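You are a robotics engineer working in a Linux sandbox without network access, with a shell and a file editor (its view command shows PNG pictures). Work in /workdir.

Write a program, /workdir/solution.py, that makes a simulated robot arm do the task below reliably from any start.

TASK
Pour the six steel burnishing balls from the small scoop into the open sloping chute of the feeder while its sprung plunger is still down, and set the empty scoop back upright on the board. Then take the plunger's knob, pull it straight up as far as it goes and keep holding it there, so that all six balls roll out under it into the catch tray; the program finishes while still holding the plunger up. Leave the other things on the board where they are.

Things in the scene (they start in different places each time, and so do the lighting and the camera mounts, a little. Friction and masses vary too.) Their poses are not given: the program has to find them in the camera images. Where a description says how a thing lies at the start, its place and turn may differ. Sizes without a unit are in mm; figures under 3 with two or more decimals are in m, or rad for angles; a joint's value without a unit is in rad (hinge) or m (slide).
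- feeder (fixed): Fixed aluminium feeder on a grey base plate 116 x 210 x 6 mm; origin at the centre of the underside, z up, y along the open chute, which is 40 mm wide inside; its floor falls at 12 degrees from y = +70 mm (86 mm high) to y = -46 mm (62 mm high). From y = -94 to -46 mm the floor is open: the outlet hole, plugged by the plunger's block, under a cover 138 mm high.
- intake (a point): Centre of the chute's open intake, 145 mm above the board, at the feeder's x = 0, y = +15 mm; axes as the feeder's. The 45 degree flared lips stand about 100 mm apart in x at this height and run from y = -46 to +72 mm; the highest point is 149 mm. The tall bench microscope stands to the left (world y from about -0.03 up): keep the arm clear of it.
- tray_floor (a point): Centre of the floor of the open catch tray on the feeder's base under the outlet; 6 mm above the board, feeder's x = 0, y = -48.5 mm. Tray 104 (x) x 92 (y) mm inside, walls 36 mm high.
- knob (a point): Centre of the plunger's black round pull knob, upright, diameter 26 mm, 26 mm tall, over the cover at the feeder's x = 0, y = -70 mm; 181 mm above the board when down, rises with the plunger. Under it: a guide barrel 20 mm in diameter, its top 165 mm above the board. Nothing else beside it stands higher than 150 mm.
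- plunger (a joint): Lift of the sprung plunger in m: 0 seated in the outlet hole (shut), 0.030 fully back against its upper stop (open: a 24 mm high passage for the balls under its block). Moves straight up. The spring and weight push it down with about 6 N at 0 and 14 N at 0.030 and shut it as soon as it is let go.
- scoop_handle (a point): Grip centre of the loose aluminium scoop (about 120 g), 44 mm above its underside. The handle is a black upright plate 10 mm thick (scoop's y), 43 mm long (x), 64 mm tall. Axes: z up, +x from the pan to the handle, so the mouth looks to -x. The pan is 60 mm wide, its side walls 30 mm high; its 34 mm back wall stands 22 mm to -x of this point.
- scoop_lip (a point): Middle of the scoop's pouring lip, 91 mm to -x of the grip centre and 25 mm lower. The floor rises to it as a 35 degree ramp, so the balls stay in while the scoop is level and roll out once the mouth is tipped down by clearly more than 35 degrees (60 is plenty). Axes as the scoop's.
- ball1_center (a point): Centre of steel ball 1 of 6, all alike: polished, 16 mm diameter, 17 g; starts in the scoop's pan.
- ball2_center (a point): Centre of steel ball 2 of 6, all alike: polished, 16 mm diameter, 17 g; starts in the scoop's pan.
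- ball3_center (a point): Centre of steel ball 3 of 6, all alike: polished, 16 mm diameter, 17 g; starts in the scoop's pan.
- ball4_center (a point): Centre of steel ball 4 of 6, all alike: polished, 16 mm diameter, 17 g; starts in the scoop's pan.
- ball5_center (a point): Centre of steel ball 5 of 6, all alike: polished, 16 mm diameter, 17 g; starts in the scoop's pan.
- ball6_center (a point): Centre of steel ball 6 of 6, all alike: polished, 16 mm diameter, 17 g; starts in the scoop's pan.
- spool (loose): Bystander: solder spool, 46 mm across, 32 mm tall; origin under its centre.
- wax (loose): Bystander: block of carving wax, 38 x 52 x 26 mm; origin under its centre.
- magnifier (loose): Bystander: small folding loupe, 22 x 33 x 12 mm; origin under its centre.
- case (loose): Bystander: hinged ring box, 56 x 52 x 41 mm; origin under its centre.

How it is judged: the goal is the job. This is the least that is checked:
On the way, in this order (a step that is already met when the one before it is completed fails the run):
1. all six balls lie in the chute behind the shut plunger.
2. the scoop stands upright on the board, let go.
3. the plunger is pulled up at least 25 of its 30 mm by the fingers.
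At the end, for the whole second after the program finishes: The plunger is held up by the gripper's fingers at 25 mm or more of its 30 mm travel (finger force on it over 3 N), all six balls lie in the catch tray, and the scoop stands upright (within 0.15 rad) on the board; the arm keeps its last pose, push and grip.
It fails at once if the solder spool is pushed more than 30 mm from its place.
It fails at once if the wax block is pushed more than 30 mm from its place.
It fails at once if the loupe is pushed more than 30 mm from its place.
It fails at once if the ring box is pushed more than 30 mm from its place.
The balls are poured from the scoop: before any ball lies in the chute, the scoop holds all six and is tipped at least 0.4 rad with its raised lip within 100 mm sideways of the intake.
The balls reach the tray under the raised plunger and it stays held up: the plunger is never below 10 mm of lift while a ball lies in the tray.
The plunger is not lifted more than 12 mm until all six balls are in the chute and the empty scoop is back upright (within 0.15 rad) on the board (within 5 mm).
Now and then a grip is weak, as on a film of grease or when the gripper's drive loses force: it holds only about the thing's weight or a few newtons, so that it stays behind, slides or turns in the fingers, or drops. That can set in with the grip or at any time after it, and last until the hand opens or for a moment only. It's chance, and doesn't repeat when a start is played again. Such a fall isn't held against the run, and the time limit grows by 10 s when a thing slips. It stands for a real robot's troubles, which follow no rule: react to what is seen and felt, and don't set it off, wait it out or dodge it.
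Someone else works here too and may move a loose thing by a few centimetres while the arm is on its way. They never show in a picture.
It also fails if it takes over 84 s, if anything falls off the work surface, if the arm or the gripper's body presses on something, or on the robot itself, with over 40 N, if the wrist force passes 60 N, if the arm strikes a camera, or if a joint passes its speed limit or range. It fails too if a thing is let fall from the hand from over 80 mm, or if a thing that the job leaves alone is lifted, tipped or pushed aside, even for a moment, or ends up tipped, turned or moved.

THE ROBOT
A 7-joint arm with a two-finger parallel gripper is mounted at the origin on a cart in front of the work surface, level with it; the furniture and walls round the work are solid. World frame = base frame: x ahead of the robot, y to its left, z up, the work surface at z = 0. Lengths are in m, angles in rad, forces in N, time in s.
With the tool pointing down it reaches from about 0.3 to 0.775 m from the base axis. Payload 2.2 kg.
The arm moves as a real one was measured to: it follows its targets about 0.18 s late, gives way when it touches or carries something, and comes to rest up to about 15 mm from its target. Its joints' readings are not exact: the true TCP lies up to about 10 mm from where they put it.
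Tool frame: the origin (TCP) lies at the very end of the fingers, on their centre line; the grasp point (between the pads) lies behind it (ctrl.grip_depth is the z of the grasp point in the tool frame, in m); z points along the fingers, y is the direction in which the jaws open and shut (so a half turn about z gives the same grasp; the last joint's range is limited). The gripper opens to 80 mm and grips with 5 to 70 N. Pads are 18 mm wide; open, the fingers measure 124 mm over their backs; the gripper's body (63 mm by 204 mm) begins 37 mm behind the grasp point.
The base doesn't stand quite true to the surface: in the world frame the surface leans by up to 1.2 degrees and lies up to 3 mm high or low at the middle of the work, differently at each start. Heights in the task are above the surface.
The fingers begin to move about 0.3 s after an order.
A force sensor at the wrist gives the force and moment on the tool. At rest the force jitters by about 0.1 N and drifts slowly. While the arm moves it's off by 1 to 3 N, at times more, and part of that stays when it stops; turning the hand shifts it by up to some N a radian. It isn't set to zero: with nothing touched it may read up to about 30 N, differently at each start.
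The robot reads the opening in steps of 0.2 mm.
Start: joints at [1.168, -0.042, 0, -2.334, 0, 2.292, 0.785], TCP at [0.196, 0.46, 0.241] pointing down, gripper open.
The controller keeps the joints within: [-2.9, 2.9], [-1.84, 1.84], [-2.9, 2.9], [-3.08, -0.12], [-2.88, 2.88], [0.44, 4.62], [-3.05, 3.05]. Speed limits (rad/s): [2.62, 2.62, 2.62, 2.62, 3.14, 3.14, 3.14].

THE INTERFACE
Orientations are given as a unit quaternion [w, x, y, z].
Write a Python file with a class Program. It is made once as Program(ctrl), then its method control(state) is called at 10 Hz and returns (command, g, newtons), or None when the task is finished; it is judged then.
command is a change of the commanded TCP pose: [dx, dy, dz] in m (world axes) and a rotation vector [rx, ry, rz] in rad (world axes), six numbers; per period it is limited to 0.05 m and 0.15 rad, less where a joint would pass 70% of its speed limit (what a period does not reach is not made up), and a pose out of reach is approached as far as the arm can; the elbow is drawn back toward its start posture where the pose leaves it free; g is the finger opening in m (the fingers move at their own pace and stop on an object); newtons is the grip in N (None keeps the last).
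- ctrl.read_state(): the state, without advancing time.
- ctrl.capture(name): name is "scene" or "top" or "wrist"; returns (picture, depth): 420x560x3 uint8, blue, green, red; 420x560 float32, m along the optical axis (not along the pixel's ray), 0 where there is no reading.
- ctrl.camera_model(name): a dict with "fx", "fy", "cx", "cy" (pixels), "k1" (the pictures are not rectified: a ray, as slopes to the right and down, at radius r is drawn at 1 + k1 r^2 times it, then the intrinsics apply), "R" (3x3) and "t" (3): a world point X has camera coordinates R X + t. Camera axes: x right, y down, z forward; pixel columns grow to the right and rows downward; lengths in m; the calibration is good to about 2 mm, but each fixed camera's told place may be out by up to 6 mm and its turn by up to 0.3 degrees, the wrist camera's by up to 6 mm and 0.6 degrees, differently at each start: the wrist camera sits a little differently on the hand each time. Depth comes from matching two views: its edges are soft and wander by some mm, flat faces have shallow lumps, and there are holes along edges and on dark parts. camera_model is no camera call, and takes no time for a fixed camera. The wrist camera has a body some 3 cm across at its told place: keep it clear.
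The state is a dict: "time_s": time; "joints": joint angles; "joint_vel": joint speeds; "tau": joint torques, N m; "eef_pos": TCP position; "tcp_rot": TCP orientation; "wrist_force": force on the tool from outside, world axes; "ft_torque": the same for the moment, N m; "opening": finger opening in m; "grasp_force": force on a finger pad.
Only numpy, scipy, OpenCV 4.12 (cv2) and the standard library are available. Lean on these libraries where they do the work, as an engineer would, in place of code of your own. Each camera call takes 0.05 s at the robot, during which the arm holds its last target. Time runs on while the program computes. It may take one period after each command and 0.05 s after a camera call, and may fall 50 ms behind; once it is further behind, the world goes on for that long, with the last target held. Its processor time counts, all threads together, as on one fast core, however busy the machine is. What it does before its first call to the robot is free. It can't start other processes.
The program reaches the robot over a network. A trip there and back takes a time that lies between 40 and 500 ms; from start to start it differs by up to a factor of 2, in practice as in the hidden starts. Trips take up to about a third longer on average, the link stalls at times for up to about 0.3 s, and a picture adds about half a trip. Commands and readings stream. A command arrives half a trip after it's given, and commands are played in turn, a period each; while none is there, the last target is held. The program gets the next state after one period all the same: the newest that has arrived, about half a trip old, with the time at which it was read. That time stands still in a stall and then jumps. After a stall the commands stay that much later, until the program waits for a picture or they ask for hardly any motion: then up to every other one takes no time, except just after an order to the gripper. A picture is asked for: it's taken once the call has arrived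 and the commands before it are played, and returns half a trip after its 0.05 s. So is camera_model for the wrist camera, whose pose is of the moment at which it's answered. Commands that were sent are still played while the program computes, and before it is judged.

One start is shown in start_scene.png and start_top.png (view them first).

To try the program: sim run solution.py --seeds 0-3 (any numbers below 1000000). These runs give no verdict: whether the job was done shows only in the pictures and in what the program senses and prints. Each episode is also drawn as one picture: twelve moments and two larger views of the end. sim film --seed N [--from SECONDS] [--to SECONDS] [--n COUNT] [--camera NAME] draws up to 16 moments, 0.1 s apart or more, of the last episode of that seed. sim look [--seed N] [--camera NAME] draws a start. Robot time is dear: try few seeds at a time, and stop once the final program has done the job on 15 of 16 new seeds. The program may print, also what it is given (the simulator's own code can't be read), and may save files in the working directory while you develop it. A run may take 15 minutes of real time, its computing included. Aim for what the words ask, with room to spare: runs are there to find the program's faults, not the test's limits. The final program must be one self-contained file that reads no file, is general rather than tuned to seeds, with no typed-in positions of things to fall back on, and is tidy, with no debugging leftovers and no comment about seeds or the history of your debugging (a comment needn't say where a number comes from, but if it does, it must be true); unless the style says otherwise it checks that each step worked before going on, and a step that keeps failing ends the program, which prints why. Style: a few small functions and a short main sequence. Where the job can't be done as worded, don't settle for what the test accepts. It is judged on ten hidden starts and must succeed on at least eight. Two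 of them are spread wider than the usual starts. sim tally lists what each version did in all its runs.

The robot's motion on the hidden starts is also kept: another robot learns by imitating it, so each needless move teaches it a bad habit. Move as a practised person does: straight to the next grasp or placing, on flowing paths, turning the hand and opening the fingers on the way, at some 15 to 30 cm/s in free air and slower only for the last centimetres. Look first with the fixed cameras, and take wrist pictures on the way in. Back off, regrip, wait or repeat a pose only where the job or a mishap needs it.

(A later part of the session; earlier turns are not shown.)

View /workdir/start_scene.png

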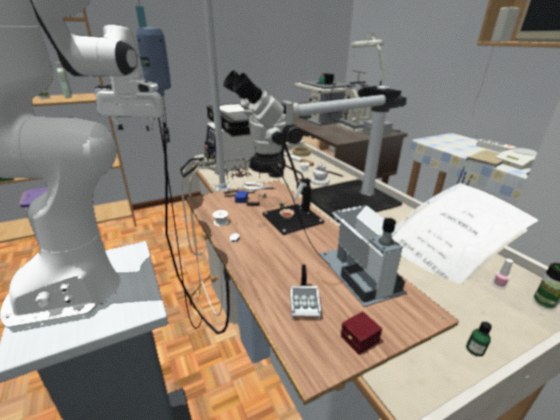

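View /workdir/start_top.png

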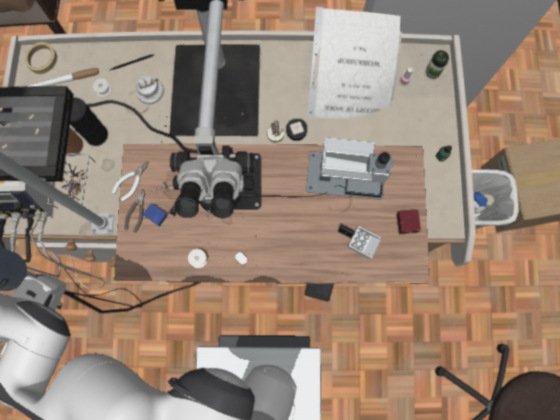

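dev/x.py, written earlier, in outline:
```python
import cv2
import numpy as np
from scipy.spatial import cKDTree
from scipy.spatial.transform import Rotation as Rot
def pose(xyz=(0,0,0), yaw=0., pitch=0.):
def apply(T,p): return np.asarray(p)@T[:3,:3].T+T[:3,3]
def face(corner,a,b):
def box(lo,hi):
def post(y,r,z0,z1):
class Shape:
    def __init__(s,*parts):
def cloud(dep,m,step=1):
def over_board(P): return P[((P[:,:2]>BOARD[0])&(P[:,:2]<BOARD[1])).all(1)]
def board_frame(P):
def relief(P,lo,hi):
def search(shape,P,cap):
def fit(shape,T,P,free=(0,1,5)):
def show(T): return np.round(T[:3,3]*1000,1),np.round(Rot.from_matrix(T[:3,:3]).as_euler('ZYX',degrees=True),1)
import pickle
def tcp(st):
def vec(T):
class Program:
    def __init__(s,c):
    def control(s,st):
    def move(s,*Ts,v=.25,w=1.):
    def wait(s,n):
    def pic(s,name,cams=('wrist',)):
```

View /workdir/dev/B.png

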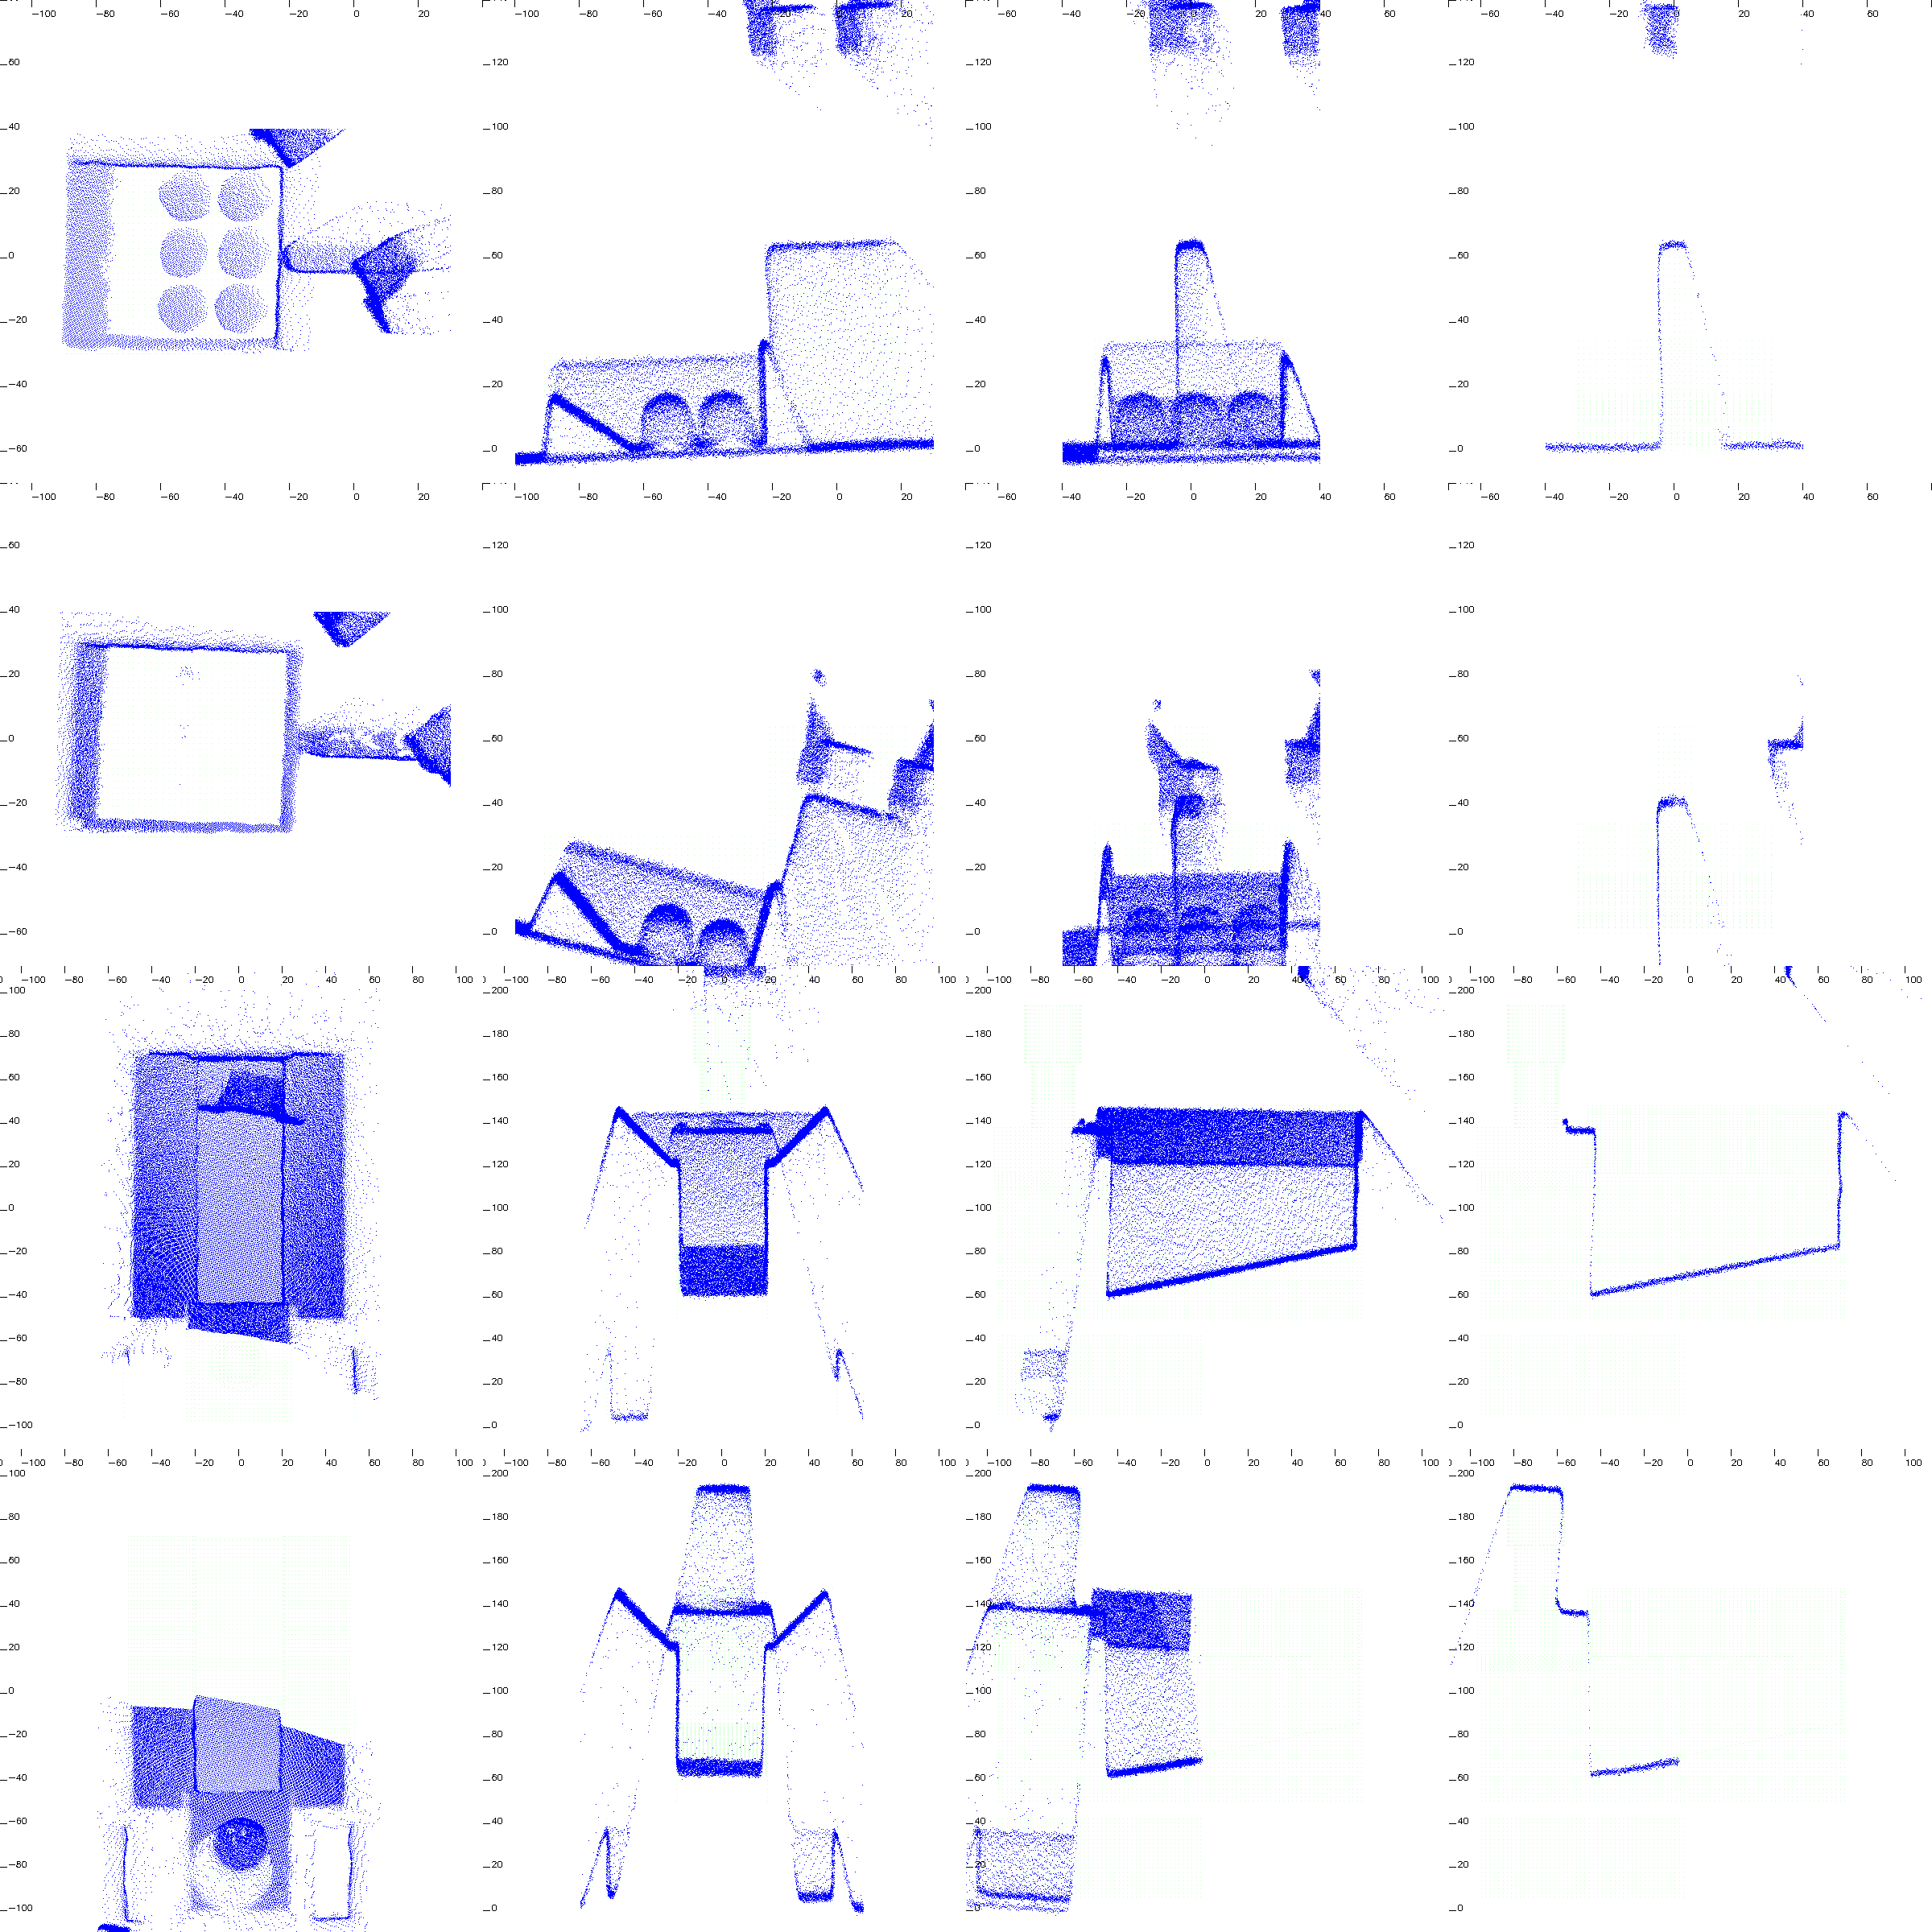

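```bash
cd /workdir; cat > dev/f.py <<'E'
import sys; sys.path.insert(0,'dev')
from x import *
np.set_printoptions(precision=3,suppress=True,linewidth=200)
O=[];A=[]
for i in range(40):
    d=pickle.load(open(f'dev/c{i}.pkl','rb'));(im,dep),m=d['wrist'];H=tcp(d['st']);L=apply(inv(H),cloud(dep,m));L=L[(abs(L)<[.03,.08,.05]).all(1)]*1000
    C=np.eye(4);C[:3,:3]=m['R'];C[:3,3]=m['t']
    if i<3:print(inv(H)@inv(C))
    A.append(L)
    if i<4:
        o=[]
        for a,b in((1,0),(1,2),(0,2)):
            I=np.full((400,800 if a==1 else 300,3),255,'u1');w=I.shape[1]//2
            for t in range(-80,81,10):cv2.line(I,(w+t*6,0),(w+t*6,400),(200,200,200) if t else (0,0,255));cv2.line(I,(0,250-t*6),(800,250-t*6),(200,200,200) if t else (0,0,255))
            u=(L[:,a]*6+w).astype(int);v=(250-L[:,b]*6).astype(int);k=(u>=0)&(u<2*w)&(v>=0)&(v<400);I[v[k],u[k]]=(255,0,0);o.append(I)
        O.append(np.hstack(o))
cv2.imwrite('dev/B.png',np.vstack(O));pickle.dump(A,open('dev/fing.pkl','wb'))
log,pics=pickle.load(open('dev/x1.pkl','rb'))
for st,c in log[75:190:4]:print(round(st['time_s'],1),st['ft_torque'],st['wrist_force'])
E
python3 dev/f.py
```

View /workdir/dev/B.png

```text
[[-0.001 -0.925 -0.379  0.084]
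 [-1.     0.002 -0.001 -0.004]
 [ 0.002  0.379 -0.925  0.092]
 [ 0.     0.     0.     1.   ]]
[[-0.001 -0.925 -0.379  0.084]
 [-1.     0.002 -0.001 -0.004]
 [ 0.002  0.379 -0.925  0.092]
 [ 0.     0.     0.     1.   ]]
[[-0.001 -0.925 -0.379  0.084]
 [-1.     0.002 -0.001 -0.004]
 [ 0.002  0.379 -0.925  0.092]
 [ 0.     0.     0.     1.   ]]
8.1 [ 1.149 -0.039 -0.069] [-2.282 -2.654 17.095]
8.7 [ 0.753 -0.103 -0.076] [-1.822 -4.303 10.123]
9.1 [-0.045  0.013 -0.123] [-2.425 -7.656 -4.505]
9.5 [-0.043  0.004 -0.115] [-2.314 -7.193 -3.24 ]
9.9 [-0.048  0.017 -0.115] [-2.289 -7.364 -3.524]
10.7 [-0.038  0.015 -0.118] [-2.241 -7.305 -3.616]
11.1 [-0.031  0.087 -0.097] [-3.891 -7.156 -2.851]
11.5 [ 0.01   0.001 -0.095] [-2.599 -6.482 -4.146]
11.9 [ 0.01  -0.05  -0.059] [-3.529 -5.077 -2.748]
12.3 [ 0.033 -0.149 -0.045] [-1.826 -3.911 -3.594]
12.7 [-0.024 -0.084 -0.014] [-2.506 -4.252 -3.044]
13.3 [-0.    -0.089 -0.02 ] [-2.343 -4.089 -3.439]
13.7 [-0.194 -0.115 -0.01 ] [-2.548 -4.341 -3.459]
14.1 [-0.565 -0.117  0.017] [-2.172 -5.33  -3.135]
14.5 [-0.683 -0.125  0.014] [-2.404 -5.043 -3.301]
15.1 [-0.686 -0.113 -0.001] [-2.395 -5.304 -2.944]
15.5 [-0.79  -0.13   0.015] [-2.459 -5.05  -3.066]
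15.9 [-0.966 -0.123  0.027] [-2.269 -5.506 -2.817]
16.3 [-1.162 -0.145  0.031] [-2.209 -6.028 -2.862]
16.7 [-1.286 -0.137  0.05 ] [-2.252 -6.115 -2.983]
17.1 [-1.332 -0.127  0.044] [-2.491 -6.314 -3.12 ]
17.5 [-1.342 -0.135  0.046] [-2.219 -6.47  -3.256]
18.5 [-1.294 -0.096  0.083] [-2.981 -6.442 -3.033]
18.9 [-0.989 -0.121  0.014] [-2.601 -6.243 -2.208]
19.3 [-0.38  -0.132 -0.01 ] [-1.909 -4.769 -3.481]
19.7 [-0.01  -0.149 -0.051] [-3.014 -4.696 -3.432]
20.1 [-0.013 -0.08  -0.069] [-3.376 -5.376 -3.249]
20.5 [-0.02  -0.02  -0.086] [-2.519 -6.861 -3.595]
20.9 [ 0.005  0.036 -0.106] [-3.434 -7.995 -2.72 ]
```

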